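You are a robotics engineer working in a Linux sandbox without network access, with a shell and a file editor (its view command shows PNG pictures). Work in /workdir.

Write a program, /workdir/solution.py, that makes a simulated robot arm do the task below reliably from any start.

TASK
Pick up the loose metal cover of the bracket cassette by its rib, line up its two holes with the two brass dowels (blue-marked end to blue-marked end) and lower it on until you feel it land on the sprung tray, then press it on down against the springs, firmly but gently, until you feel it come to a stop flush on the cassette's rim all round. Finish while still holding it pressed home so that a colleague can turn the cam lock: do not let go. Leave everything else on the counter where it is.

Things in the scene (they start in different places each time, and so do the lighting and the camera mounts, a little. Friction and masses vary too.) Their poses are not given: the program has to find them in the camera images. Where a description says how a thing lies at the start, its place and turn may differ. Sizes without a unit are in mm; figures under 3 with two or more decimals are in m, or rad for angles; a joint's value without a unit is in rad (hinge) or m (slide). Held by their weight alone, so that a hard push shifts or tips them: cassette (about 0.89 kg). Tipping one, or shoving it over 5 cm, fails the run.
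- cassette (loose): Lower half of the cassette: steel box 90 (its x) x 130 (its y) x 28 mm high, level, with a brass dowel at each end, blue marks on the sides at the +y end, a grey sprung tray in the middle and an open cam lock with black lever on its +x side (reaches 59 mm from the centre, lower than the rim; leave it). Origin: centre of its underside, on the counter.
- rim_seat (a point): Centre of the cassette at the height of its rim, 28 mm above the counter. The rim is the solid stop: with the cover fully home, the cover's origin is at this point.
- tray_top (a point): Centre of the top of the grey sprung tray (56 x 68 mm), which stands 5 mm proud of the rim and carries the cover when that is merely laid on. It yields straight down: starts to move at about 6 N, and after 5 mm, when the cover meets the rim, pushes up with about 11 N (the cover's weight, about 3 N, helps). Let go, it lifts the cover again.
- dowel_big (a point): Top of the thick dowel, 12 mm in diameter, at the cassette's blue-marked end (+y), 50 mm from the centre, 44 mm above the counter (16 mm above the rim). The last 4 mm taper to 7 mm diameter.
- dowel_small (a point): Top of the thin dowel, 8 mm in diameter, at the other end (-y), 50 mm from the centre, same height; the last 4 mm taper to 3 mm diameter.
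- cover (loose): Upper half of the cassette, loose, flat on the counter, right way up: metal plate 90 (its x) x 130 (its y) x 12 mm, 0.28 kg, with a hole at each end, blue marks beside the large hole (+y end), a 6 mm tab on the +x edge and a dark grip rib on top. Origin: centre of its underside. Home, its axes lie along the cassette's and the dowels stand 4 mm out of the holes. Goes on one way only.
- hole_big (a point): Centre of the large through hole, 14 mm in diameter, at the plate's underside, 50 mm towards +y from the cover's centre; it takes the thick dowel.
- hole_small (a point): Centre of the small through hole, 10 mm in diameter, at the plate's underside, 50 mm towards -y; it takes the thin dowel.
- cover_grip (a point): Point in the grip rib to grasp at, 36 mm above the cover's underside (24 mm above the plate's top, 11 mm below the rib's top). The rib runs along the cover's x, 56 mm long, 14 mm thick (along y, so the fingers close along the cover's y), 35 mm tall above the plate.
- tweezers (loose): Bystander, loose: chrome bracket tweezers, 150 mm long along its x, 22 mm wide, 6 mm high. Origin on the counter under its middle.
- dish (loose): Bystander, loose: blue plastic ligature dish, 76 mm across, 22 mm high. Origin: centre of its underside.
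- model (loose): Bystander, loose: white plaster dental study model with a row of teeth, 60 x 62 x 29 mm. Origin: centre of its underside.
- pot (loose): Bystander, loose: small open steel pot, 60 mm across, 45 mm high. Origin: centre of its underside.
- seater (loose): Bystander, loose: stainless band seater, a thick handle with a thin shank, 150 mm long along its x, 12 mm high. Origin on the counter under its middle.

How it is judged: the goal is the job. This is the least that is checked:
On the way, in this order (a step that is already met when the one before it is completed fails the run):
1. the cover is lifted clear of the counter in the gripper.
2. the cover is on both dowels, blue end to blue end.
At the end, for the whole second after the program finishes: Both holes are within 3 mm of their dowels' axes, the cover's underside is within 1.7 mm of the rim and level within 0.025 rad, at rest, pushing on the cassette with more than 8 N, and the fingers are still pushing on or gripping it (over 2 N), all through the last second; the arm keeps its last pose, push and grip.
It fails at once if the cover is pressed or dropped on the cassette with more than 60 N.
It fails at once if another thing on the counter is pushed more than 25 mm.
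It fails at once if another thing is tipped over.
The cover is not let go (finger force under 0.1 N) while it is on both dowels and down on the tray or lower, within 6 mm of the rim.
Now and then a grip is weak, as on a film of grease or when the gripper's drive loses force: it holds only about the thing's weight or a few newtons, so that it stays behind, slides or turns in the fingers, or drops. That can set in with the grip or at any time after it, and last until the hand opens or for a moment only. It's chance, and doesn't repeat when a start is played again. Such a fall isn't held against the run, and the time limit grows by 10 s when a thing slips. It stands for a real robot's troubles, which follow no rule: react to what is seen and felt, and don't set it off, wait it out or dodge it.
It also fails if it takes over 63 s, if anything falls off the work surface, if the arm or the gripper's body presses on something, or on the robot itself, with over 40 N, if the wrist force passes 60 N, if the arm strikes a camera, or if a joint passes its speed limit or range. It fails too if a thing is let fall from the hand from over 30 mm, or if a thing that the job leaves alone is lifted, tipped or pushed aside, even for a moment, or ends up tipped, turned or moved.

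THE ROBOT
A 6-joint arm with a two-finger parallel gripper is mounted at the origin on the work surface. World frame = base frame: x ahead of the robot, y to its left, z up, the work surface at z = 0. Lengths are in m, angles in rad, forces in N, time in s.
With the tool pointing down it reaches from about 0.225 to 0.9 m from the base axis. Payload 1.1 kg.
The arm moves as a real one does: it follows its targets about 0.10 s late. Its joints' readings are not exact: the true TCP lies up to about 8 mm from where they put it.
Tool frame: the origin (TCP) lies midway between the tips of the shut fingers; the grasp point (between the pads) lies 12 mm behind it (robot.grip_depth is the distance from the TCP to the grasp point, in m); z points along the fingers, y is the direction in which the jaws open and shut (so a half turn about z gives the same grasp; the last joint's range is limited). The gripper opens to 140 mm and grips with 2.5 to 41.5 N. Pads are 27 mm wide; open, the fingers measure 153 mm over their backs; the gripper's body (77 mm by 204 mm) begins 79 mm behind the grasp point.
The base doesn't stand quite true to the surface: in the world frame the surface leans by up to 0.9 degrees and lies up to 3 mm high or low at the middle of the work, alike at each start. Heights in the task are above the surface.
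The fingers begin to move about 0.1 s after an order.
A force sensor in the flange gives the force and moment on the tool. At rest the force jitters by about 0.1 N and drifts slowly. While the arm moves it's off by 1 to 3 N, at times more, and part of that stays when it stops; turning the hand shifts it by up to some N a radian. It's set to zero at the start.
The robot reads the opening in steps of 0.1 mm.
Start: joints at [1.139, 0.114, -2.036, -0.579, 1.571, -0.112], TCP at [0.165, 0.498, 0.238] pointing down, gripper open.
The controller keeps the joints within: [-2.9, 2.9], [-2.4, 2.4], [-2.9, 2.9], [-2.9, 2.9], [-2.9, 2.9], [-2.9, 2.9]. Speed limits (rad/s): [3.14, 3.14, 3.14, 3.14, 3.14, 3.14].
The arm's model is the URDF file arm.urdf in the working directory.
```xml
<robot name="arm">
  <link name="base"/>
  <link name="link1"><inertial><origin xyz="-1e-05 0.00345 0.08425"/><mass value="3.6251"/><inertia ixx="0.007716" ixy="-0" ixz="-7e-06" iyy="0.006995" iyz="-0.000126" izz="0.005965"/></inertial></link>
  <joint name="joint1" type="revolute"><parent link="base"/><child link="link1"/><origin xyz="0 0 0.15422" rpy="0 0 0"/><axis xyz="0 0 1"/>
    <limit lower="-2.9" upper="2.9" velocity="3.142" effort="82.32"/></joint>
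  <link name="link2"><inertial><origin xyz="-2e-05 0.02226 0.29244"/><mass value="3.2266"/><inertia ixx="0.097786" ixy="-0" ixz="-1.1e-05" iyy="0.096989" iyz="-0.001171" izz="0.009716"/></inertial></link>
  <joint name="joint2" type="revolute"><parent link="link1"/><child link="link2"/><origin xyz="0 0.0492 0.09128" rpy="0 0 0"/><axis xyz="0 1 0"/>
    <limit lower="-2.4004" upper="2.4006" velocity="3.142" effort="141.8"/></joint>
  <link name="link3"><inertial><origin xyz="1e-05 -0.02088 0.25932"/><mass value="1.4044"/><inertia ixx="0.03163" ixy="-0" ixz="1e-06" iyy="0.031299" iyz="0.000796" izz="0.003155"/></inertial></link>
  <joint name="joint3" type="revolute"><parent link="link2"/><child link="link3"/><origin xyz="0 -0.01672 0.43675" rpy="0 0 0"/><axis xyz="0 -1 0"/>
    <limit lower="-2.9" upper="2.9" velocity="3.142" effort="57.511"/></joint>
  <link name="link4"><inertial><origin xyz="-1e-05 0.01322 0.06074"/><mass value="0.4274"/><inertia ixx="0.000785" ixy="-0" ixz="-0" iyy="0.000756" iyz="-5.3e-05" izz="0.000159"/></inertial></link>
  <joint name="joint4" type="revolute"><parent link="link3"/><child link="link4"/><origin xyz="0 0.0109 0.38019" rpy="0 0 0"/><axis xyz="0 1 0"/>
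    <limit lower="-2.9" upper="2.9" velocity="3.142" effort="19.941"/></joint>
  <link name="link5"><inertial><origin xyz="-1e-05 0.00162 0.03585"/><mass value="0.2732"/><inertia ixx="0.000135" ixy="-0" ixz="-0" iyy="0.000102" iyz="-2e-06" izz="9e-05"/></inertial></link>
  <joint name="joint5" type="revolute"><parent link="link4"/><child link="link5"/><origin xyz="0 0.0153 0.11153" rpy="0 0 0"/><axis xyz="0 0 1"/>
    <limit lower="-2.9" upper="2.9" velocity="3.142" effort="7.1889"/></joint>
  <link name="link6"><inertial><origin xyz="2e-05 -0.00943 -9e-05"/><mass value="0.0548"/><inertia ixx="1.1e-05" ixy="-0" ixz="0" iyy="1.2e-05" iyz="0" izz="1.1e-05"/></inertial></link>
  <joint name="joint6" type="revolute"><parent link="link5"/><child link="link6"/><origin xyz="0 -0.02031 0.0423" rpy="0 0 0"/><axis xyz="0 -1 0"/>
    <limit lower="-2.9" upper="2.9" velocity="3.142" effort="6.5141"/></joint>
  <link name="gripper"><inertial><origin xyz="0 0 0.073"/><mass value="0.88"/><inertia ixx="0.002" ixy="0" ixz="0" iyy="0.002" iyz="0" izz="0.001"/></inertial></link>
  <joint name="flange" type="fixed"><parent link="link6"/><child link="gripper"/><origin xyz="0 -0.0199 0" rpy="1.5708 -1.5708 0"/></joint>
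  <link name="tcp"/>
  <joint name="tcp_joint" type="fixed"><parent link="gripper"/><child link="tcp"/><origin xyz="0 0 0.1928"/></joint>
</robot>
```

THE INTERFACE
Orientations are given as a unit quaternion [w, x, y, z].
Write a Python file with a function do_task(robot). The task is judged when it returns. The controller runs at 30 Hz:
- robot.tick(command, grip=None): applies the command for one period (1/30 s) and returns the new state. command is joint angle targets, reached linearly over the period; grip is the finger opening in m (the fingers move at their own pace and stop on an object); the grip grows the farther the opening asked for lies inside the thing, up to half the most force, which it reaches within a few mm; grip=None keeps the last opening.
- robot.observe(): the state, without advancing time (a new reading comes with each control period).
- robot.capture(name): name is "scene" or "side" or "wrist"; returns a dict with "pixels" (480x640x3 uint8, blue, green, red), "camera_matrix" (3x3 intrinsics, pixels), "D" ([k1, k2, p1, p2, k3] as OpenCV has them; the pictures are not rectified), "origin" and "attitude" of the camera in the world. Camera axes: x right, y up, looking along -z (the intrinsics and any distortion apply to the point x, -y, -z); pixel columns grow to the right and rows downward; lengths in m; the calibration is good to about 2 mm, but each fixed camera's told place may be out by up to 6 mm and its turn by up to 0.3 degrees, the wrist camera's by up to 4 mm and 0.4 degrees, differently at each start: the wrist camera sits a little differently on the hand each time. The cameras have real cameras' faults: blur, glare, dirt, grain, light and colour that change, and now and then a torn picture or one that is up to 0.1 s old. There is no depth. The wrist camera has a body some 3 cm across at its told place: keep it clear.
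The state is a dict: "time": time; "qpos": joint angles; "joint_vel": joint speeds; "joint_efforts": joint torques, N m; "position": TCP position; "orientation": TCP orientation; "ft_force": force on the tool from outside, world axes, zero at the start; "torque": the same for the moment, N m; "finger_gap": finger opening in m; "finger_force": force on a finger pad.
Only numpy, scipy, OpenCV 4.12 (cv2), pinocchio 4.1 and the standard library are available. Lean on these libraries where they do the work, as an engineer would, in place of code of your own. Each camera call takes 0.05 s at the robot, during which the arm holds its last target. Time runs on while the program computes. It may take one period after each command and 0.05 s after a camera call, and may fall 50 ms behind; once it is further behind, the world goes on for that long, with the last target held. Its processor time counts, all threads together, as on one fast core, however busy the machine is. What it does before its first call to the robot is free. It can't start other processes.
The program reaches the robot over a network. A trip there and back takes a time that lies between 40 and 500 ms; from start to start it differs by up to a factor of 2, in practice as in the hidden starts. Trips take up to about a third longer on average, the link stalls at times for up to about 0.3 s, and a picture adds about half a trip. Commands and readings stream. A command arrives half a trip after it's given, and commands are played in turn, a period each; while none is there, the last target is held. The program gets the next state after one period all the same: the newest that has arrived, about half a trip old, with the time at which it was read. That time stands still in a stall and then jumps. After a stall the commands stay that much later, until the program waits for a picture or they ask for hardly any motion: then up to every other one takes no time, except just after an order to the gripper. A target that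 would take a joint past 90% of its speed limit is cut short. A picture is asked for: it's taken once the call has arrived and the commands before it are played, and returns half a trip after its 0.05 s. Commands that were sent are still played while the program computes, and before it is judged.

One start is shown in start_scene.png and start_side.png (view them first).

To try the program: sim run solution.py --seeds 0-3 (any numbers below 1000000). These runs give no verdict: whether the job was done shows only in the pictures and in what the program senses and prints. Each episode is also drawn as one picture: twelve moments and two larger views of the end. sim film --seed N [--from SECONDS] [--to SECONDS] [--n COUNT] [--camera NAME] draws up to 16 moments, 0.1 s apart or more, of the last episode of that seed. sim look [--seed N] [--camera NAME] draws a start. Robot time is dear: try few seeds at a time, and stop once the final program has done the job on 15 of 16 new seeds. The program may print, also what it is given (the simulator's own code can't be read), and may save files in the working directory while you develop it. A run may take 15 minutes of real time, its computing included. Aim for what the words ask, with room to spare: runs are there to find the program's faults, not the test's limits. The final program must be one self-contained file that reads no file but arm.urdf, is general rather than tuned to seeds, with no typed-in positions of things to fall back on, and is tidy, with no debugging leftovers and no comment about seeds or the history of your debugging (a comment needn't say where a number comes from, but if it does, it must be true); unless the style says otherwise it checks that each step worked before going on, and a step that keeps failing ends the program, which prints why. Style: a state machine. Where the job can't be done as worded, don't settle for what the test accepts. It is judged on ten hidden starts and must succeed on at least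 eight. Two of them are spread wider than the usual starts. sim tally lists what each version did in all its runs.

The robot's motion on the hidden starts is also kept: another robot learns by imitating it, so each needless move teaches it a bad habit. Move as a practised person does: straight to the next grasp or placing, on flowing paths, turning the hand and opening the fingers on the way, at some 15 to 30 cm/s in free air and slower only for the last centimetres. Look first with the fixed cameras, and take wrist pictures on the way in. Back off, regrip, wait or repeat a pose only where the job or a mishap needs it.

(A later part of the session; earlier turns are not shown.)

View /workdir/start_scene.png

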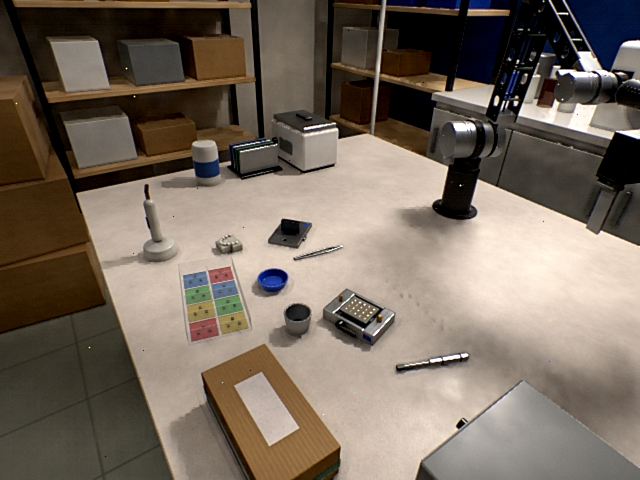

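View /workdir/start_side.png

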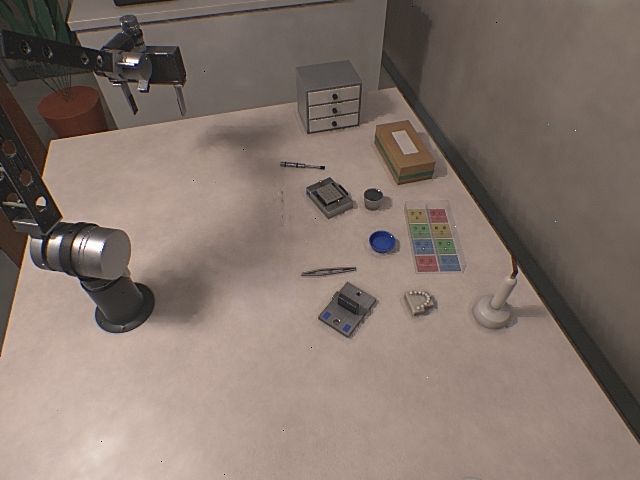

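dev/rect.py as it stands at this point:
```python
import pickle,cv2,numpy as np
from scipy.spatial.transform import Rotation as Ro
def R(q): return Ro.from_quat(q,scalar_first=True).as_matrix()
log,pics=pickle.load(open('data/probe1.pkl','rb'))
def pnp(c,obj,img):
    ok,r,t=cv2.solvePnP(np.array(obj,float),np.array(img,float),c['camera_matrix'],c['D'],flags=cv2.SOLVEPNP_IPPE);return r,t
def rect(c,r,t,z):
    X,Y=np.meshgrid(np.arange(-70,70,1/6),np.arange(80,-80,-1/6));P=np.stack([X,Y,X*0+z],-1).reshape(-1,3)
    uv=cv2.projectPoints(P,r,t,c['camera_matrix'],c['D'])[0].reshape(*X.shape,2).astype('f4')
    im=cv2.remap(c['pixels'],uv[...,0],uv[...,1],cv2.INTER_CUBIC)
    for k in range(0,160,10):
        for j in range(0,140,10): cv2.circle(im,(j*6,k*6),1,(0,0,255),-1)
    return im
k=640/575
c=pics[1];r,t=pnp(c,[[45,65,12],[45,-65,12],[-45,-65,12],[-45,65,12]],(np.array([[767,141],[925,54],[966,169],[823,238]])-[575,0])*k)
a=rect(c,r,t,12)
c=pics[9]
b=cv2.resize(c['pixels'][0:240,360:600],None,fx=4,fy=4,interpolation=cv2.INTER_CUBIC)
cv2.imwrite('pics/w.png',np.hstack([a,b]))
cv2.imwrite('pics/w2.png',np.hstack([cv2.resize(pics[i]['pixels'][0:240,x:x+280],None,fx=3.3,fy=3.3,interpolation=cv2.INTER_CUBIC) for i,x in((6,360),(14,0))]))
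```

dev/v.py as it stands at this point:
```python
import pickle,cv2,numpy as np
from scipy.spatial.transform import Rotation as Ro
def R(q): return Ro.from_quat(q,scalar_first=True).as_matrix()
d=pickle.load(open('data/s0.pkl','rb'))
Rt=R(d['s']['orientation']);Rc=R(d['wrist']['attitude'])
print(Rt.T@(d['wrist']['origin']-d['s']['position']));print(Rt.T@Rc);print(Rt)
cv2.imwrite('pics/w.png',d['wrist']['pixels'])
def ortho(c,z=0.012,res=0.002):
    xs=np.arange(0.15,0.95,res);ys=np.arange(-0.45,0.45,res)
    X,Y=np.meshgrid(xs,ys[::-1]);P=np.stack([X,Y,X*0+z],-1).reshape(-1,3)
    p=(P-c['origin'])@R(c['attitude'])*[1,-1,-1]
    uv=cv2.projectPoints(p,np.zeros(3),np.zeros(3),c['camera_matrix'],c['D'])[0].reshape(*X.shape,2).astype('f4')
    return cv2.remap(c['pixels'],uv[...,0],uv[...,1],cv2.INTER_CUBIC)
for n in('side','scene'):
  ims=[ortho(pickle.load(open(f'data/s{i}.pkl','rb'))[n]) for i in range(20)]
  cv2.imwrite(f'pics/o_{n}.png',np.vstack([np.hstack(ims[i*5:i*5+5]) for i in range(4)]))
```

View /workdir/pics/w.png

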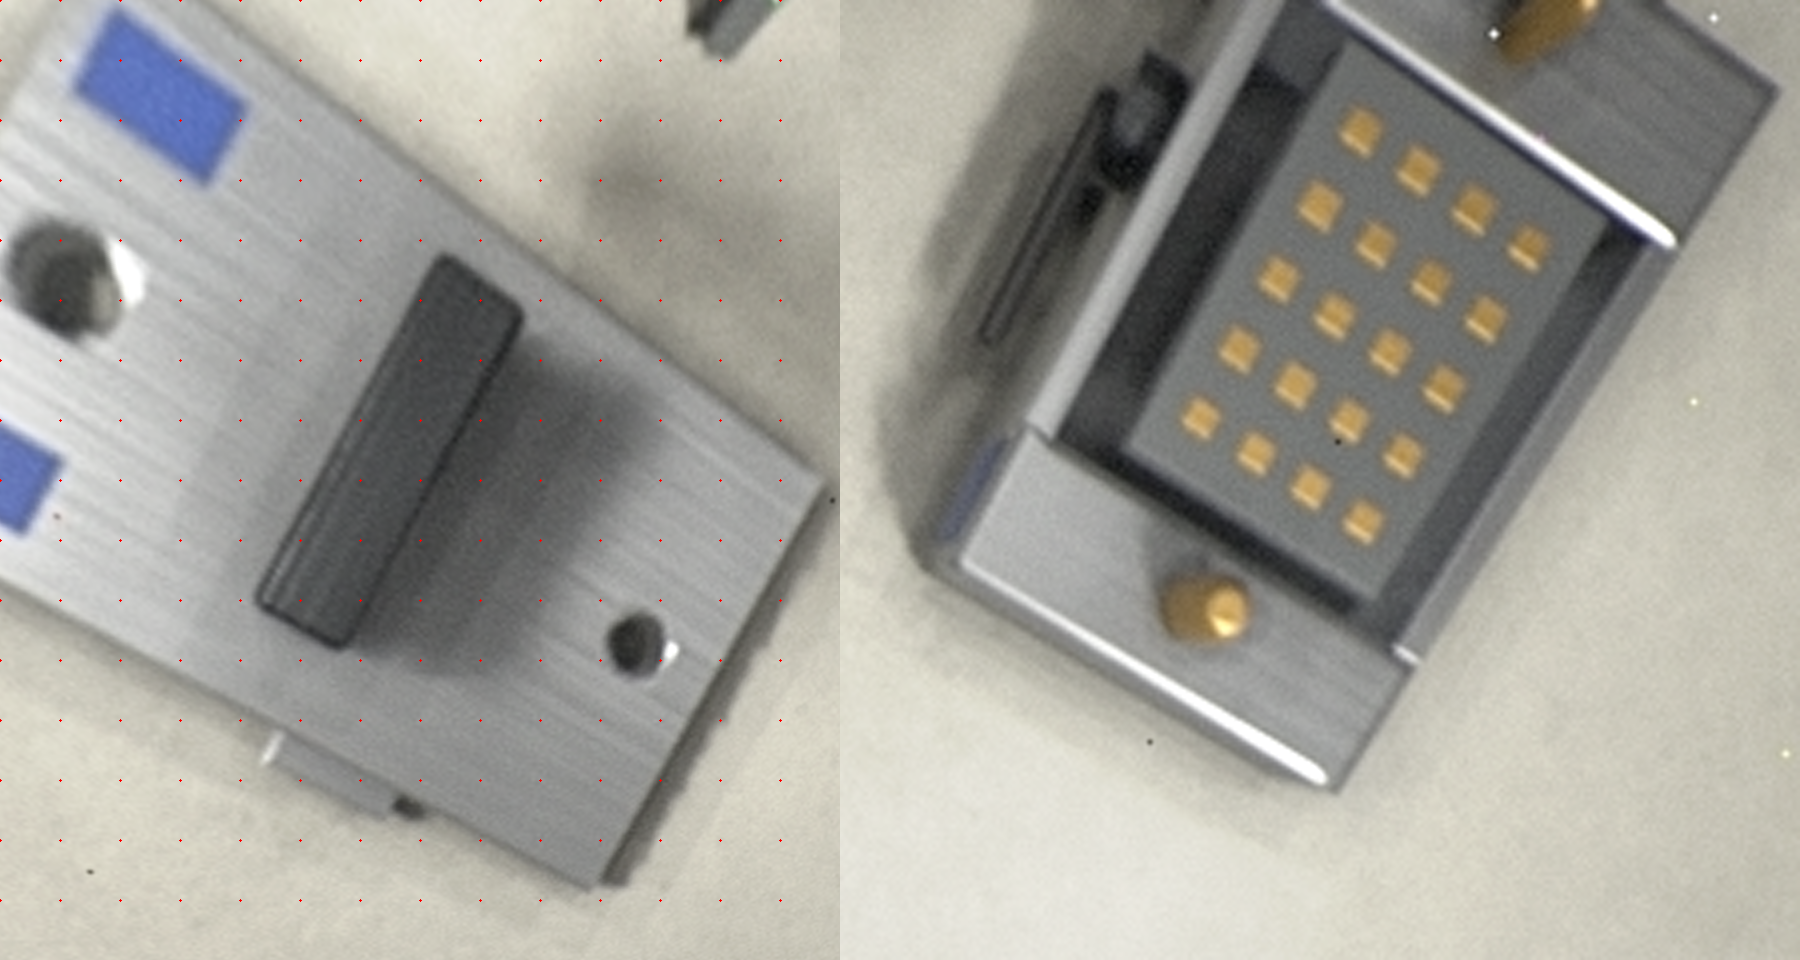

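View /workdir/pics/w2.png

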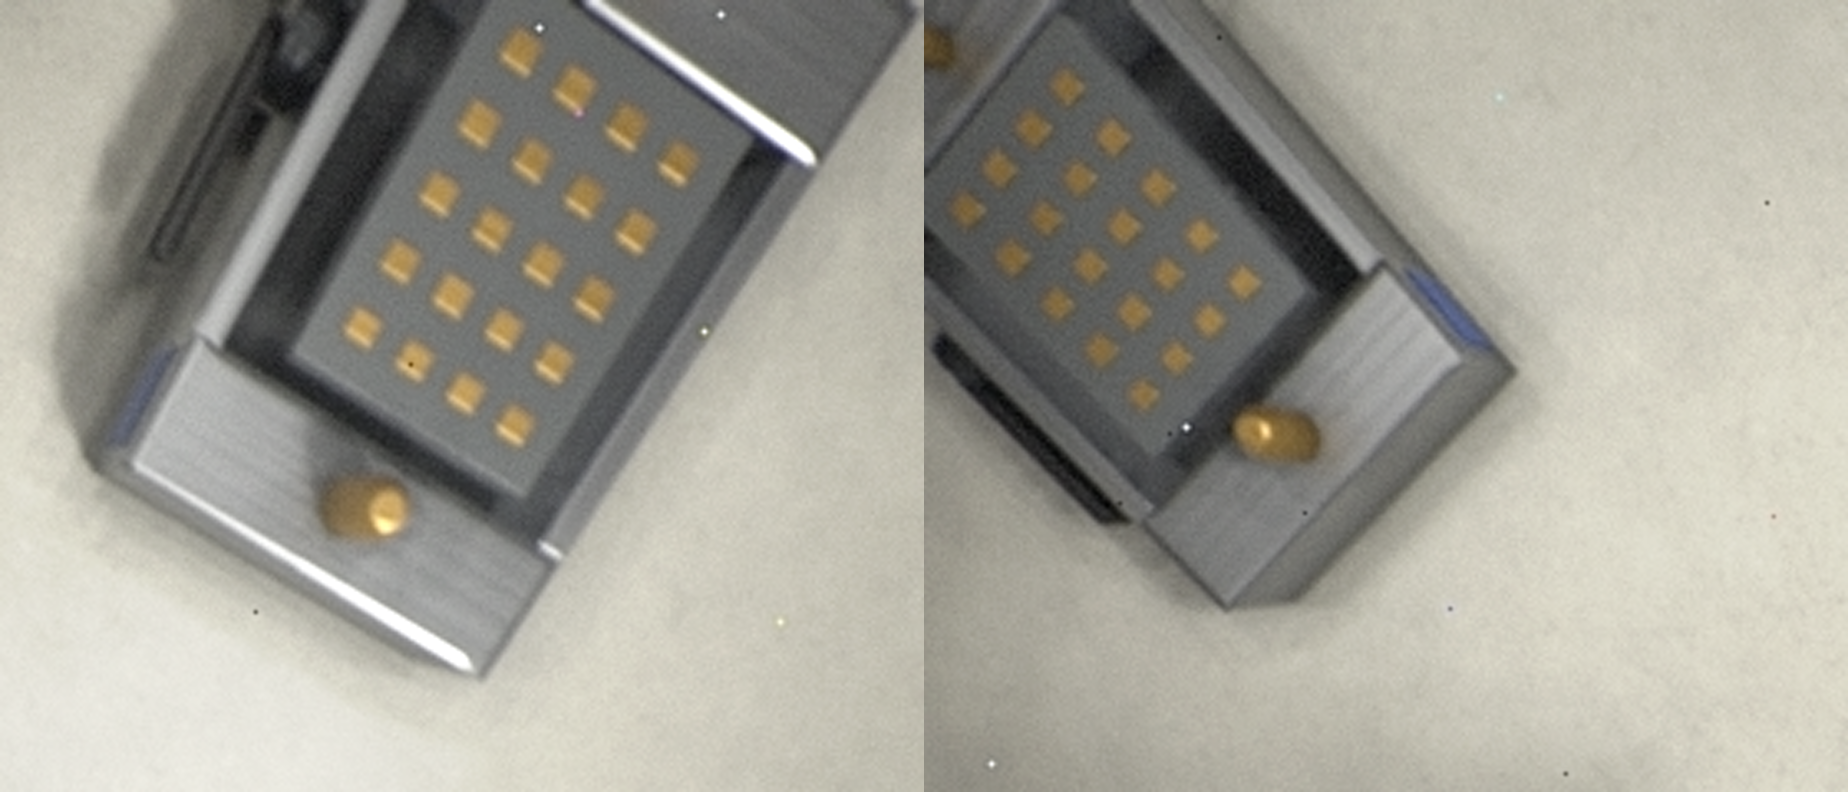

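```bash
cd /workdir; sed -i 's/SOLVEPNP_IPPE/SOLVEPNP_SQPNP/; /^c=pics\[9\]/,$d' dev/rect.py; cat >> dev/rect.py <<'E'
print(t.ravel())
c=pics[9]
pts=(np.array([[960,566],[1336,795],[1780,90],[1415,668],[1672,248],[1030,428]])-[840,0]+.5)/4-.5+[360,0]
r,t=pnp(c,[[45,65,27.5],[-45,65,27.5],[-45,-65,27.5],[-45,38,27.5],[-45,-38,27.5],[45,38,27.5]],pts);print(t.ravel())
cv2.imwrite('pics/w.png',np.hstack([a,rect(c,r,t,28)]))
cv2.imwrite('pics/w2.png',np.hstack([rect(c,r,t,33),rect(c,r,t,44)]))
E
python dev/rect.py
```

View /workdir/pics/w.png

View /workdir/pics/w2.png

```text
[  4.99977193 -49.00827735 230.21513605]
[ 118.74519688 -114.1815163   248.33625697]
```

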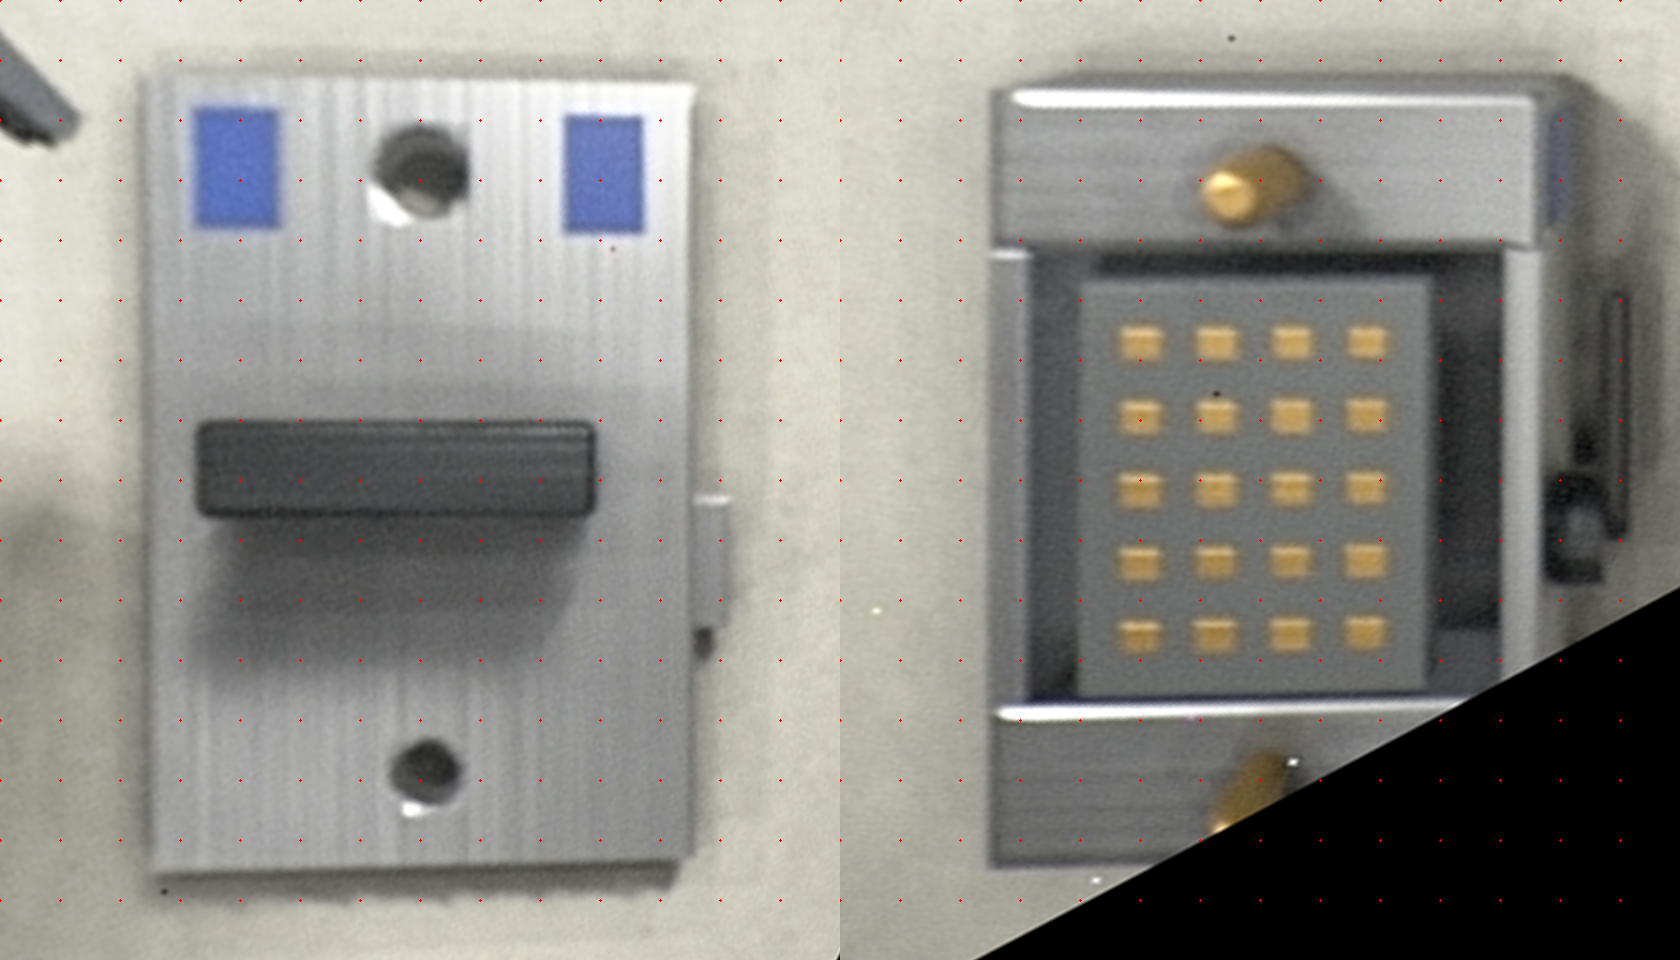

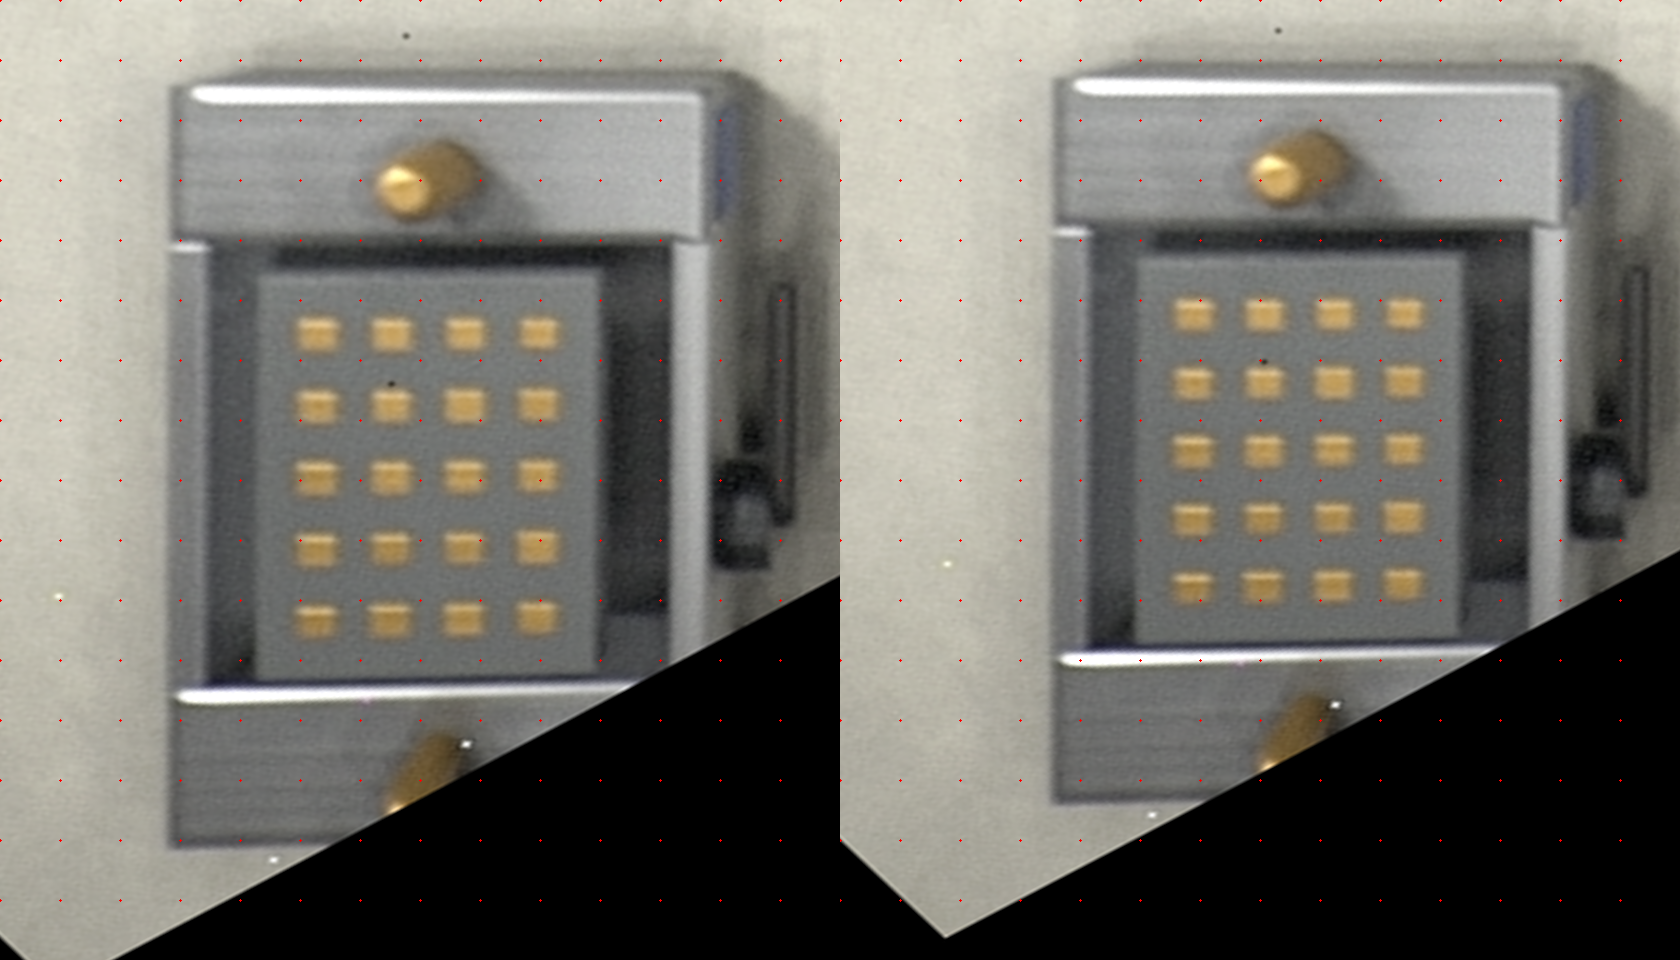

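```bash
cd /workdir; cat > dev/a_head.py <<'E'
"""Fit the bracket cassette's cover on its dowels and hold it pressed home.

The job is a state machine (class Job). The fixed cameras find both parts
roughly. A wrist picture on the way in fixes the grasp. A second one, which
shows the held cover and the cassette together, fixes the fit: errors of the
camera's mount and of the joint readings then largely cancel. The landing on
the tray and the stop on the rim are felt with the force sensor.

Poses are pinocchio SE3 in the world frame. Units are m, rad, N and s, except
where the parts' shapes are given, which is in mm.
"""
from dataclasses import dataclass

import cv2
import numpy as np
import pinocchio as pin
from scipy import fft
from scipy.signal.windows import tukey
from scipy.spatial.transform import Rotation

cv2.setNumThreads(1)
MM = 1e-3
UP = np.array([0.0, 0.0, 1.0])


def turn(yaw):
    return pin.rpy.rpyToMatrix(0.0, 0.0, float(yaw))


def flat_pose(x, y, z, yaw):
    return pin.SE3(turn(yaw), np.array([x, y, z], float))


def shift(x, y, z):
    return flat_pose(x, y, z, 0.0)


def told_pose(position, quaternion):
    rotation = Rotation.from_quat(quaternion, scalar_first=True).as_matrix()
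    return pin.SE3(rotation, np.array(position, float))


def heading(pose):
    return np.arctan2(pose.rotation[1, 0], pose.rotation[0, 0])


def slope(pose):
    """Angle between a pose's z axis and that of the frame it is given in."""
    return np.arccos(np.clip(pose.rotation[2, 2], -1.0, 1.0))


def wrap(angle):
    return (angle + np.pi) % (2 * np.pi) - np.pi


def apply(pose, points):
    return points @ pose.rotation.T + pose.translation


HALF_TURN = flat_pose(0, 0, 0, np.pi)

E
cat > dev/b_vision.py <<'E'

# ---------------------------------------------------------------- the parts

GREY, BLUE, GOLD = 0, -1, 1     # an edge in brightness, or round a coloured patch


def rectangle(x, y, z, width, length, step, kind=GREY, weight=1.0):
    """Edge samples round a level rectangle: rows of point, tangent, kind, weight."""
    corners = np.array([[-1, -1], [1, -1], [1, 1], [-1, 1]]) * [width / 2, length / 2] + [x, y]
    rows = []
    for a, b in zip(corners, np.roll(corners, -1, axis=0)):
        side = np.linalg.norm(b - a)
        count = max(1, round(side / step))
        for share in (np.arange(count) + 0.5) / count:
            rows.append([*(a + share * (b - a)), z, *((b - a) / side), 0, kind, weight])
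    return rows


def circle(x, y, z, radius, count, kind=GREY, weight=1.0):
    """Edge samples round a level circle, in the same form."""
    angles = np.arange(count) * 2 * np.pi / count
    return [[x + radius * c, y + radius * s, z, -s, c, 0, kind, weight]
            for c, s in zip(np.cos(angles), np.sin(angles))]


def patch(xs, ys, zs):
    return [[x, y, z] for x in xs for y in ys for z in zs]


class Part:
    """What a part looks like.

    edges: samples of its edges; solids: boxes that hide what lies behind them;
    face: height of its main top face; blue, dark, gold: points of those colours
    that tell one end from the other.
    """

    def __init__(self, name, face, edges, solids, blue, dark=(), gold=()):
        edges = np.array(edges, float)
        self.name, self.face = name, face * MM
        self.points, self.tangents = edges[:, :3] * MM, edges[:, 3:6]
        self.kinds, self.weights = edges[:, 6], edges[:, 7]
        self.solids = np.array(solids, float) * MM
        self.blue, self.dark, self.gold = (np.reshape(p, (-1, 3)) * MM for p in (blue, dark, gold))


COVER = Part(
    "cover", face=12,
    edges=(rectangle(0, 0, 12, 90, 130, 5)
           + rectangle(0, 0, 0, 90, 130, 10, weight=0.3)
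           + rectangle(0, 0, 46.5, 56, 14, 5, weight=0.3)
           + rectangle(0, 0, 12, 56, 14, 7, weight=0.3)
           + rectangle(31, 51, 12.1, 14, 20, 4.5, BLUE)
           + rectangle(-31, 51, 12.1, 14, 20, 4.5, BLUE)
           + circle(0, 50, 12, 7.8, 10, weight=0.3)
           + circle(0, -50, 12, 5.8, 8, weight=0.3)),
    solids=[[[-44.8, -64.8, 0.2], [44.8, 64.8, 11.8]], [[-27.8, -6.8, 11], [27.8, 6.8, 46.3]]],
    blue=patch([-34, -28, 28, 34], [46, 51, 56], [12.1]))

CASSETTE = Part(
    "cassette", face=30,
    edges=(rectangle(0, 0, 27.5, 90, 130, 7, weight=0.15)
           + rectangle(0, 0, 0, 90, 130, 10, weight=0.15)
           + rectangle(0, 0, 28, 78, 76, 8, weight=0.15)
           + rectangle(0, 0, 33, 56, 68, 6, weight=0.4)
           + [row for x in (-18, -6, 6, 18) for y in (-24, -12, 0, 12, 24)
              for row in rectangle(x, y, 33.2, 6.5, 5, 6, GOLD)]),
    solids=[[[-44.8, -64.8, 0.2], [44.8, 64.8, 27.3]], [[-27.8, -33.8, 27], [27.8, 33.8, 32.8]]],
    blue=patch([-45.2, 45.2], [47, 52, 57], [12, 16]),
    dark=patch([52, 56], [-10, 0, 10, 20], [20]),
    gold=patch([-4.5, 0, 4.5], [45.5, 50, 54.5], [32, 38]))


def hand_solids(gap):
    """Boxes round the fingers and the gripper's body, in the tool frame."""
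    inner, outer = gap / 2 - 3 * MM, gap / 2 + 13 * MM
    return np.array([[[-0.018, inner, -0.08], [0.018, outer, 0.003]],
                     [[-0.018, -outer, -0.08], [0.018, -inner, 0.003]],
                     [[-0.042, -0.11, -0.15], [0.026, 0.11, -0.10]],
                     [[-0.020, -0.11, -0.10], [0.004, 0.11, -0.06]]])


def hidden(points, eye, pose, solids):
    """Which points lie behind one of the boxes (given in the frame pose), seen from eye."""
    inverse = pose.inverse()
    start = apply(inverse, points)[:, None]
    ray = apply(inverse, eye) - start + 1e-12
    low, high = (solids[:, 0] - start) / ray, (solids[:, 1] - start) / ray
    enter, leave = np.minimum(low, high).max(axis=2), np.maximum(low, high).min(axis=2)
    return (np.maximum(enter, 0) < np.minimum(leave, 1)).any(axis=1)


# ---------------------------------------------------------------- vision

def sample(image, pixels):
    """Bilinear look-up of an image at an (a, b, 2) array of pixel positions."""
    return cv2.remap(image, pixels.astype(np.float32, copy=False), None, cv2.INTER_LINEAR)


def gradient(image, blur):
    smooth = cv2.GaussianBlur(image, (0, 0), blur)
    return cv2.Sobel(smooth, -1, 1, 0, scale=0.125), cv2.Sobel(smooth, -1, 0, 1, scale=0.125)


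def edge_field(image, blur, floor):
    """Edge direction as a doubled angle, so without sign; of length 1 on a clear edge."""
    gx, gy = gradient(image, blur)
    norm = gx * gx + gy * gy + floor ** 2
    return (gx * gx - gy * gy) / norm, 2 * gx * gy / norm


class View:
    """One picture, undistorted and split into brightness and blue-to-gold colour."""

    def __init__(self, shot, blur):
        self.matrix = np.array(shot["camera_matrix"], float)
        camera = told_pose(shot["origin"], shot["attitude"])
        self.eye = camera.translation.copy()
        self.lens = self.matrix @ np.diag([1.0, -1.0, -1.0]) @ camera.rotation.T
        self.screens = []       # (pose, solids) of things known to be in the way

        pixels = cv2.undistort(shot["pixels"], self.matrix, np.array(shot["D"], float))
        counter = np.median(pixels[100:380:8, 120:520:8].reshape(-1, 3), axis=0) + 1.0
        blue, green, red = (c.astype(np.float32) / np.float32(w)
                            for c, w in zip(cv2.split(pixels), counter))
        self.grey = (blue + green + red) / 3
        self.warmth = red - blue
        self.colour = self.warmth / (self.grey + 0.15)
        self.shade = np.log(self.grey + 0.15)
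        gx, gy = gradient(self.colour, blur)
        norm = np.sqrt(gx * gx + gy * gy + (0.04 / blur) ** 2)
        self.grey_field = cv2.merge(edge_field(self.shade, blur, 0.03 / blur))
        self.colour_field = cv2.merge([gx / norm, gy / norm])

    def project(self, points):
        rays = (points - self.eye) @ self.lens.T
        return rays[..., :2] / rays[..., 2:]

    def flow(self, points):
        """Pixel positions of points, and their derivatives (n, 2, 3) by the points' motion."""
        rays = (points - self.eye) @ self.lens.T
        pixels = rays[:, :2] / rays[:, 2:]
        return pixels, (self.lens[:2] - pixels[:, :, None] * self.lens[2]) / rays[:, 2, None, None]

    def sees(self, points, part, pose):
        """Which of these world points on a part are in the picture and not hidden."""
        pixels = self.project(points)
        seen = ((pixels > 6) & (pixels < np.array(self.grey.shape[::-1]) - 7)).all(axis=1)
        for frame, solids in [(pose, part.solids)] + self.screens:
            seen &= ~hidden(points, self.eye, frame, solids)
        return seen

    def edges(self, part, pose, chosen):
        """Chosen edge samples: world points, pixels, inward image normals, derivatives."""
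        points = apply(pose, part.points[chosen])
        pixels, flow = self.flow(points)
        along = np.einsum("nij,nj->ni", flow, part.tangents[chosen] @ pose.rotation.T)
        along /= np.linalg.norm(along, axis=1, keepdims=True)
        return points, pixels, along[:, ::-1] * [1, -1], flow

    def match(self, part, pose, offsets):
        """How well the part's edges fit the picture (1 at best) after each xy offset."""
        seen = self.sees(apply(pose, part.points), part, pose)
        if seen.sum() < 40:
            return np.zeros(len(offsets))
        _, pixels, normals, flow = self.edges(part, pose, seen)
        kinds, (nx, ny) = part.kinds[seen], normals.T
        moved = (offsets.astype(np.float32) @ flow[:, :, :2].reshape(-1, 2).T.astype(np.float32)
                 ).reshape(len(offsets), -1, 2) + pixels.astype(np.float32)
        total = np.zeros(len(offsets))
        for field, group, expected in (
                (self.grey_field, kinds == GREY, np.c_[nx * nx - ny * ny, 2 * nx * ny]),
                (self.colour_field, kinds != GREY, normals * kinds[:, None])):
            if group.any():
                found = sample(field, moved[:, group]).reshape(len(offsets), -1)
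                total += found @ expected[group].ravel().astype(np.float32)
        return total / seen.sum()

    def search(self, part, guess, reach, step, turns):
        """Best (score, pose) among level shifts and turns of a guess."""
        line = np.arange(-reach, reach + step / 2, step)
        offsets = np.stack(np.meshgrid(line, line), axis=-1).reshape(-1, 2)
        best = (-1.0, guess)
        for angle in turns:
            pose = guess * flat_pose(0, 0, 0, angle)
            scores = self.match(part, pose, offsets)
            if scores.max() > best[0]:
                best = (scores.max(), shift(*offsets[scores.argmax()], 0) * pose)
        return best

    def end_evidence(self, part, pose):
        """Positive if the part's marks say that pose is the right way round."""
        total = 0.0
        for local, image, weight in ((part.blue, self.colour, -1.0), (part.gold, self.colour, 1.0),
                                     (part.dark, self.shade, -0.15)):
            means = []
            for way in (pose, pose * HALF_TURN):
                points = apply(way, local)
                points = points[self.sees(points, part, way)]
                if len(points) >= 3:
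                    means.append(sample(image, self.project(points)[None]).mean())
            if len(means) == 2:
                total += weight * (means[0] - means[1])
        return total

    def measure(self, part, pose, span):
        """Distance, within span pixels, from each visible edge sample to the picture's edge."""
        seen = self.sees(apply(pose, part.points), part, pose)
        if seen.sum() < 40:
            return None
        points, pixels, normals, flow = self.edges(part, pose, seen)
        kinds = part.kinds[seen, None]
        steps = np.arange(-span - 1.5, span + 1.6, 0.5)
        grey = warmth = 0.0
        for sideways in (-1.2, 0.0, 1.2):
            centres = pixels + sideways * normals[:, ::-1] * [1, -1]
            line = centres[:, None] + steps[:, None] * normals[:, None]
            grey, warmth = grey + sample(self.grey, line), warmth + sample(self.warmth, line)
        level = grey.mean(axis=1, keepdims=True) + 0.45
        rise = np.where(kinds == GREY, np.abs(grey[:, 4:] - grey[:, :-4]),
                        kinds * (warmth[:, 4:] - warmth[:, :-4])) / level
        left, middle, right, steps = rise[:, :-2], rise[:, 1:-1], rise[:, 2:], steps[3:-3]
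        peaks = np.where((middle >= left) & (middle > right) & (middle > 0.03), middle, 0.0)
        pick = np.arange(len(peaks)), (np.sqrt(peaks) * np.exp(-(steps / span) ** 2)).argmax(axis=1)
        bend = np.minimum(left[pick] - 2 * middle[pick] + right[pick], -1e-6)
        errors = steps[pick[1]] + 0.25 * (left[pick] - right[pick]) / bend
        errors = np.where(peaks[pick] > 0, errors, span)
        trust = part.weights[seen] * peaks[pick] / (peaks[pick] + 0.08)
        pull = np.einsum("ni,nij->nj", normals, flow)
        return errors, trust, np.c_[pull, np.cross(points - pose.translation, pull)]

    def fit(self, part, guess, tilt_spread):
        """Refine a pose in all six freedoms. Returns it and the share of edges that agree."""
        pose = guess
        prior = np.diag(1 / np.array([0.02, 0.02, 0.01, tilt_spread, tilt_spread, 0.2]) ** 2)
        for span in (7, 6, 5, 4, 3, 2, 2, 2):
            measured = self.measure(part, pose, span)
            if measured is None:
                return guess, 0.0
            errors, trust, jacobian = measured
            drift = np.r_[pose.translation - guess.translation,
                          pin.log3(pose.rotation @ guess.rotation.T)]
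            step = np.zeros(6)
            for _ in range(4):
                weights = trust / (1 + ((errors - jacobian @ step) / (0.25 * span)) ** 2)
                normal = jacobian.T * weights
                step = np.linalg.solve(normal @ jacobian + prior, normal @ errors - prior @ drift)
            pose = pin.SE3(pin.exp3(step[3:]) @ pose.rotation, pose.translation + step[:3])
        seen = self.sees(apply(pose, part.points), part, pose)
        errors = self.measure(part, pose, 3)[0] if seen.sum() >= 40 else np.full(seen.sum(), 3.0)
        weights = part.weights[seen]
        return pose, weights[np.abs(errors) < 1.0].sum() / (weights.sum() + 1e-9)


class Finder:
    """Finds a part anywhere within the arm's reach by matching its top face's edges."""

    CELL, SHAPE, CORNER = 3.5 * MM, (360, 240), np.array([0.12, -0.63])
    YAWS = np.arange(24) * np.pi / 24

    def __init__(self, part):
        self.part = part
        on_face = (np.abs(part.points[:, 2] - part.face) < 4 * MM) & (part.kinds != GOLD)
        templates = np.zeros((len(self.YAWS), *self.SHAPE), np.complex64)
        for template, yaw in zip(templates, self.YAWS):
            cells = np.rint(part.points[on_face] @ turn(yaw).T / self.CELL).astype(int)
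            tangents = part.tangents[on_face] @ turn(yaw).T
            np.add.at(template, (cells[:, 1], cells[:, 0]), -(tangents @ [1, 1j, 0]) ** 2)
        self.spectra = np.conj(fft.fft2(templates / np.float32(on_face.sum())))
        rows, columns = np.indices(self.SHAPE)
        self.places = np.dstack([columns, rows]) * self.CELL + self.CORNER
        radius = np.linalg.norm(self.places, axis=2)
        self.reachable = (radius > 0.22) & (radius < 0.88)

    def candidates(self, views, height, count):
        """The likeliest poses of the part, but for a half turn, lying at this height."""
        total = np.zeros((len(self.YAWS), *self.SHAPE), np.float32)
        for view in views:
            corner = np.r_[self.CORNER, height + self.part.face] - view.eye
            warp = view.lens @ np.c_[np.eye(3)[:, :2] * self.CELL, corner]
            plan = cv2.warpPerspective(cv2.GaussianBlur(view.shade, (0, 0), 0.6), warp, self.SHAPE[::-1],
                                       flags=cv2.WARP_INVERSE_MAP | cv2.INTER_LINEAR,
                                       borderMode=cv2.BORDER_REPLICATE)
            real, imaginary = edge_field(plan, 0.7, 0.03)
            scores = fft.ifft2(self.spectra * fft.fft2(real + 1j * imaginary), overwrite_x=True).real
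            for layer, score in zip(total, scores):    # the cameras disagree by some mm
                layer += cv2.dilate(np.ascontiguousarray(score), np.ones((5, 5), np.uint8))
        best = cv2.GaussianBlur(total.max(axis=0), (0, 0), 1.0) * self.reachable
        poses = []
        for _ in range(count):
            row, column = np.unravel_index(best.argmax(), best.shape)
            yaw = self.YAWS[total[:, row, column].argmax()]
            poses.append(flat_pose(*self.places[row, column], height, yaw))
            cv2.circle(best, (int(column), int(row)), 7, 0.0, -1)
        return poses

    def find(self, views, heights=(0.0,), count=3):
        """Best (score, pose) of the part in these views."""
        best = (-1.0, None)
        for height in heights:
            for guess in self.candidates(views, height, count):
                found = [view.search(self.part, guess, 15 * MM, 2.5 * MM,
                                     np.add.outer([0, np.pi], [-0.08, 0, 0.08]).ravel()) for view in views]
                found = [view.search(self.part, pose, 2 * MM, MM, (-0.04, 0, 0.04))
                         for view, (_, pose) in zip(views, found)]
                scores = np.array([max(score, 1e-3) for score, _ in found])
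                if scores.mean() > best[0]:
                    best = (scores.mean(), self.merge(views, guess, [p for _, p in found], scores))
        return best

    def merge(self, views, guess, poses, scores):
        """One pose, the right way round, from the views' own."""
        poses = [p if np.cos(heading(p) - heading(guess)) > 0 else p * HALF_TURN for p in poses]
        shares = scores ** 2 / (scores ** 2).sum()
        yaw = heading(guess) + shares @ [wrap(heading(p) - heading(guess)) for p in poses]
        self.evidence = [view.end_evidence(self.part, p) for view, p in zip(views, poses)]
        self.parts = scores, poses
        if sum(self.evidence) < 0:
            yaw += np.pi
        return flat_pose(*(shares @ [p.translation for p in poses]), yaw)

E
cat > dev/t1.py <<'E'
import pickle,time
exec(open('dev/a_head.py').read()+open('dev/b_vision.py').read())
F=[Finder(COVER),Finder(CASSETTE)]
ims=[]
for i in range(20):
    d=pickle.load(open(f'data/s{i}.pkl','rb'));t=time.process_time()
    V=[View(d[n],0.8) for n in('scene','side')];o='';row=[]
    for f in F:
        s,p=f.find(V)
        o+=f' | {s:.2f} {np.round(f.parts[0],2)} {np.round(p.translation[:2],3)} {np.degrees(heading(p)):5.0f} ev{np.round(f.evidence,2)} d{np.round((f.parts[1][0].translation-f.parts[1][1].translation)[:2]*1e3)}'
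    print(i,f'{time.process_time()-t:.2f}',o)
E
OMP_NUM_THREADS=1 OPENBLAS_NUM_THREADS=1 python dev/t1.py
```

```text
0 0.20  | 0.71 [0.7  0.73] [ 0.624 -0.12 ]   -91 ev[-0.6  -0.65] d[12. 19.] | 0.55 [0.63 0.47] [0.594 0.189]    26 ev[1.12 0.57] d[ 5. 11.]
1 0.17  | 0.74 [0.78 0.7 ] [0.587 0.195]    50 ev[0.76 0.49] d[-5. -4.] | 0.50 [0.44 0.56] [ 0.511 -0.244]   -29 ev[-0.52 -0.54] d[-1.  7.]
2 0.17  | 0.76 [0.74 0.78] [ 0.563 -0.184]    42 ev[0.74 0.34] d[ 5. 12.] | 0.53 [0.57 0.48] [0.56  0.169]     5 ev[0.97 0.29] d[1. 3.]
3 0.19  | 0.72 [0.78 0.67] [0.551 0.273]   -94 ev[-0.53 -0.07] d[-6. -3.] | 0.42 [0.36 0.48] [ 0.514 -0.277]   -23 ev[-0.63 -0.38] d[ 2. 16.]
4 0.18  | 0.73 [0.77 0.7 ] [ 0.624 -0.174]    65 ev[0.75 0.53] d[6. 1.] | 0.48 [0.51 0.45] [0.478 0.182]   -13 ev[-1.03 -0.31] d[ -3. -12.]
5 0.17  | 0.68 [0.73 0.62] [0.591 0.245]  -137 ev[-0.6  -0.51] d[-1. -3.] | 0.54 [0.48 0.6 ] [ 0.58  -0.227]   -25 ev[-0.71 -0.46] d[4. 5.]
6 0.17  | 0.67 [0.72 0.61] [0.556 0.303]  -163 ev[-0.65 -0.57] d[-1. -9.] | 0.48 [0.41 0.55] [ 0.631 -0.132]    -8 ev[-0.64 -0.52] d[ 4. -2.]
7 0.17  | 0.74 [0.76 0.71] [ 0.494 -0.057]    43 ev[0.82 0.46] d[2. 6.] | 0.53 [0.63 0.43] [0.586 0.27 ]   -16 ev[-0.91 -0.29] d[-3. -7.]
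8 0.16  | 0.71 [0.72 0.69] [ 0.552 -0.182]   141 ev[0.63 0.56] d[ 7. 13.] | 0.44 [0.45 0.43] [0.457 0.348]    16 ev[0.64 0.33] d[ 3. -4.]
9 0.17  | 0.58 [0.46 0.7 ] [0.636 0.294]  -143 ev[-0.04 -0.51] d[3. 6.] | 0.50 [0.39 0.6 ] [ 0.482 -0.147]    16 ev[0.78 0.6 ] d[ 8. 14.]
10 0.16  | 0.76 [0.75 0.77] [0.603 0.123]  -101 ev[-0.76 -0.56] d[ 3. -4.] | 0.50 [0.47 0.54] [ 0.585 -0.233]   -20 ev[-0.51 -0.37] d[6. 9.]
11 0.16  | 0.71 [0.74 0.68] [0.479 0.34 ]    45 ev[0.15 0.42] d[ -5. -11.] | 0.53 [0.43 0.64] [ 0.451 -0.309]   -28 ev[-0.59 -0.4 ] d[ 6. 13.]
12 0.16  | 0.75 [0.72 0.77] [ 0.616 -0.164]    38 ev[0.59 0.36] d[3. 7.] | 0.48 [0.46 0.5 ] [0.471 0.154]   -13 ev[-0.71 -0.35] d[2. 1.]
13 0.16  | 0.65 [0.61 0.69] [ 0.461 -0.219]    56 ev[0.36 0.73] d[11. 14.] | 0.45 [0.48 0.42] [0.613 0.223]   -17 ev[-0.72 -0.33] d[ 9. -2.]
14 0.17  | 0.61 [0.67 0.55] [0.536 0.139]   128 ev[0.83 0.48] d[4. 5.] | 0.51 [0.43 0.59] [ 0.461 -0.127]   -26 ev[-0.61 -0.53] d[ 7. 13.]
15 0.17  | 0.74 [0.74 0.74] [ 0.508 -0.278]  -110 ev[-0.59 -0.59] d[12. 25.] | 0.53 [0.6  0.45] [0.628 0.241]    20 ev[1.08 0.4 ] d[5. 6.]
16 0.17  | 0.70 [0.73 0.66] [0.409 0.281]  -150 ev[-0.68 -0.18] d[9. 1.] | 0.45 [0.39 0.51] [ 0.537 -0.306]    -9 ev[-0.66 -0.3 ] d[14. 15.]
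17 0.17  | 0.54 [0.33 0.75] [ 0.575 -0.237]  -127 ev[-0.08 -0.69] d[ 6. 23.] | 0.48 [0.45 0.51] [0.6   0.177]   -10 ev[-0.28 -0.21] d[ 5. 10.]
18 0.16  | 0.71 [0.7  0.73] [ 0.438 -0.271]  -121 ev[-0.5  -0.61] d[13. 21.] | 0.51 [0.52 0.5 ] [0.572 0.259]   -23 ev[-0.62 -0.28] d[ 1. -9.]
19 0.17  | 0.74 [0.71 0.77] [ 0.437 -0.068]    11 ev[0.5  0.64] d[1. 7.] | 0.46 [0.5  0.42] [0.523 0.224]   -25 ev[-0.62 -0.4 ] d[-7. -3.]
```

```bash
cd /workdir; export OMP_NUM_THREADS=1 OPENBLAS_NUM_THREADS=1; cat > dev/t2.py <<'E'
import pickle,time
exec(open('dev/a_head.py').read()+open('dev/b_vision.py').read())
F=[Finder(COVER),Finder(CASSETTE)]
for i in range(20):
    d=pickle.load(open(f'data/s{i}.pkl','rb'))
    V=[View(d[n],0.8) for n in('scene','side')]
    print(i,[[round(np.mean([v.search(f.part,g,15*MM,2.5*MM,np.add.outer([0, np.pi], [-0.08, 0, 0.08]).ravel())[0] for v in V]),2).item() for g in f.candidates(V,0,5)] for f in F])
log,pics=pickle.load(open('data/probe1.pkl','rb'))
for part,g,idx in((COVER,flat_pose(.587,.195,0,.87),(0,1,2,3,10,11,12,13,14,15)),(CASSETTE,flat_pose(.511,-.244,0,-.5),(4,5,6,9,14))):
  for i in idx:
    t=time.process_time();c=pics[i];v=View(c,1.5);s=c['s'];v.screens=[(told_pose(s['position'],s['orientation']),hand_solids(s['finger_gap']))]
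    sc,p=v.search(part,g,.024,.002,np.arange(-3,4)*.035);p,q=v.fit(part,p,0.1)
    print(i,f'{time.process_time()-t:.3f} {sc:.2f} {q:.2f}',np.round(p.translation*1e3,1),np.round(pin.log3(p.rotation@turn(-heading(p)))[:2],4),round(heading(p),4),round(v.end_evidence(part,p),2))
E
python dev/t2.py
```

```text
0 [[0.7, 0.38, 0.35, 0.35, 0.42], [0.54, 0.48, 0.4, 0.37, 0.45]]
1 [[0.71, 0.48, 0.44, 0.36, 0.34], [0.48, 0.41, 0.24, 0.41, 0.28]]
2 [[0.75, 0.37, 0.39, 0.58, 0.38], [0.51, 0.35, 0.36, 0.3, 0.2]]
3 [[0.7, 0.42, 0.37, 0.36, 0.42], [0.41, 0.31, 0.21, 0.19, 0.28]]
4 [[0.72, 0.36, 0.36, 0.54, 0.46], [0.46, 0.38, 0.24, 0.21, 0.33]]
5 [[0.66, 0.53, 0.43, 0.33, 0.55], [0.52, 0.39, 0.37, 0.4, 0.2]]
6 [[0.64, 0.4, 0.38, 0.54, 0.29], [0.47, 0.32, 0.31, 0.26, 0.14]]
7 [[0.71, 0.4, 0.37, 0.56, 0.32], [0.51, 0.39, 0.32, 0.33, 0.35]]
8 [[0.7, 0.35, 0.52, 0.31, 0.5], [0.43, 0.28, 0.27, 0.16, 0.32]]
9 [[0.58, 0.33, 0.32, 0.22, 0.45], [0.49, 0.35, 0.39, 0.37, 0.17]]
10 [[0.74, 0.48, 0.47, 0.35, 0.46], [0.49, 0.38, 0.22, 0.36, 0.34]]
11 [[0.69, 0.51, 0.44, 0.49, 0.38], [0.52, 0.47, 0.38, 0.2, 0.15]]
12 [[0.74, 0.4, 0.37, 0.6, 0.27], [0.47, 0.35, 0.3, 0.14, 0.18]]
13 [[0.64, 0.35, 0.38, 0.24, 0.5], [0.44, 0.34, 0.33, 0.14, 0.35]]
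14 [[0.61, 0.48, 0.46, 0.4, 0.41], [0.5, 0.37, 0.46, 0.24, 0.22]]
15 [[0.73, 0.38, 0.36, 0.44, 0.3], [0.51, 0.39, 0.44, 0.37, 0.32]]
16 [[0.69, 0.43, 0.41, 0.37, 0.54], [0.44, 0.34, 0.32, 0.16, 0.37]]
17 [[0.38, 0.38, 0.5, 0.44, 0.29], [0.47, 0.36, 0.31, 0.28, 0.28]]
18 [[0.7, 0.42, 0.4, 0.44, 0.5], [0.5, 0.35, 0.37, 0.31, 0.2]]
19 [[0.7, 0.39, 0.39, 0.34, 0.39], [0.44, 0.33, 0.28, 0.35, 0.34]]
0 0.037 0.65 0.86 [593.3 196.7   8.2] [ 0.0064 -0.0134] 0.8882 0.54
1 0.039 0.58 0.67 [593.8 197.1   8.2] [ 0.0214 -0.0212] 0.8984 0.52
2 0.030 0.52 0.83 [598.9 197.    7. ] [-0.0009 -0.0136] 0.8877 0.62
3 0.027 0.53 0.88 [601.1 202.1   6.7] [ 0.0195 -0.0266] 0.8907 0.63
10 0.030 0.73 0.83 [593.5 197.    6.4] [0.0131 0.0411] 0.8981 0.27
11 0.029 0.67 0.87 [594.8 198.1   7.7] [ 0.0303 -0.0349] 0.8908 0.55
12 0.028 0.56 0.85 [593.5 196.5   7.6] [ 0.0032 -0.0118] 0.8869 0.52
13 0.028 0.65 0.80 [593.6 197.    8. ] [ 0.0124 -0.0151] 0.8872 0.57
14 0.027 0.69 0.77 [599.7 204.3   3.3] [ 0.0172 -0.0044] 0.8988 0.0
15 0.031 0.60 0.75 [601.3 199.8   4.8] [ 0.0095 -0.0294] 0.8838 0.66
4 0.036 0.89 0.92 [ 5.176e+02 -2.424e+02 -3.000e-01] [ 0.0017 -0.0236] -0.4774 0.13
5 0.029 0.87 0.97 [ 516.7 -242.2   -0.9] [ 0.0103 -0.0223] -0.481 0.0
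6 0.035 0.88 0.93 [ 5.169e+02 -2.426e+02 -3.000e-01] [-0.0024 -0.0225] -0.4755 0.14
9 0.038 0.88 0.94 [ 5.170e+02 -2.424e+02 -4.000e-01] [ 0.002  -0.0209] -0.477 0.2
14 0.034 0.79 0.89 [ 521.9 -242.7    1.7] [ 0.0033 -0.0159] -0.4828 0.28
```

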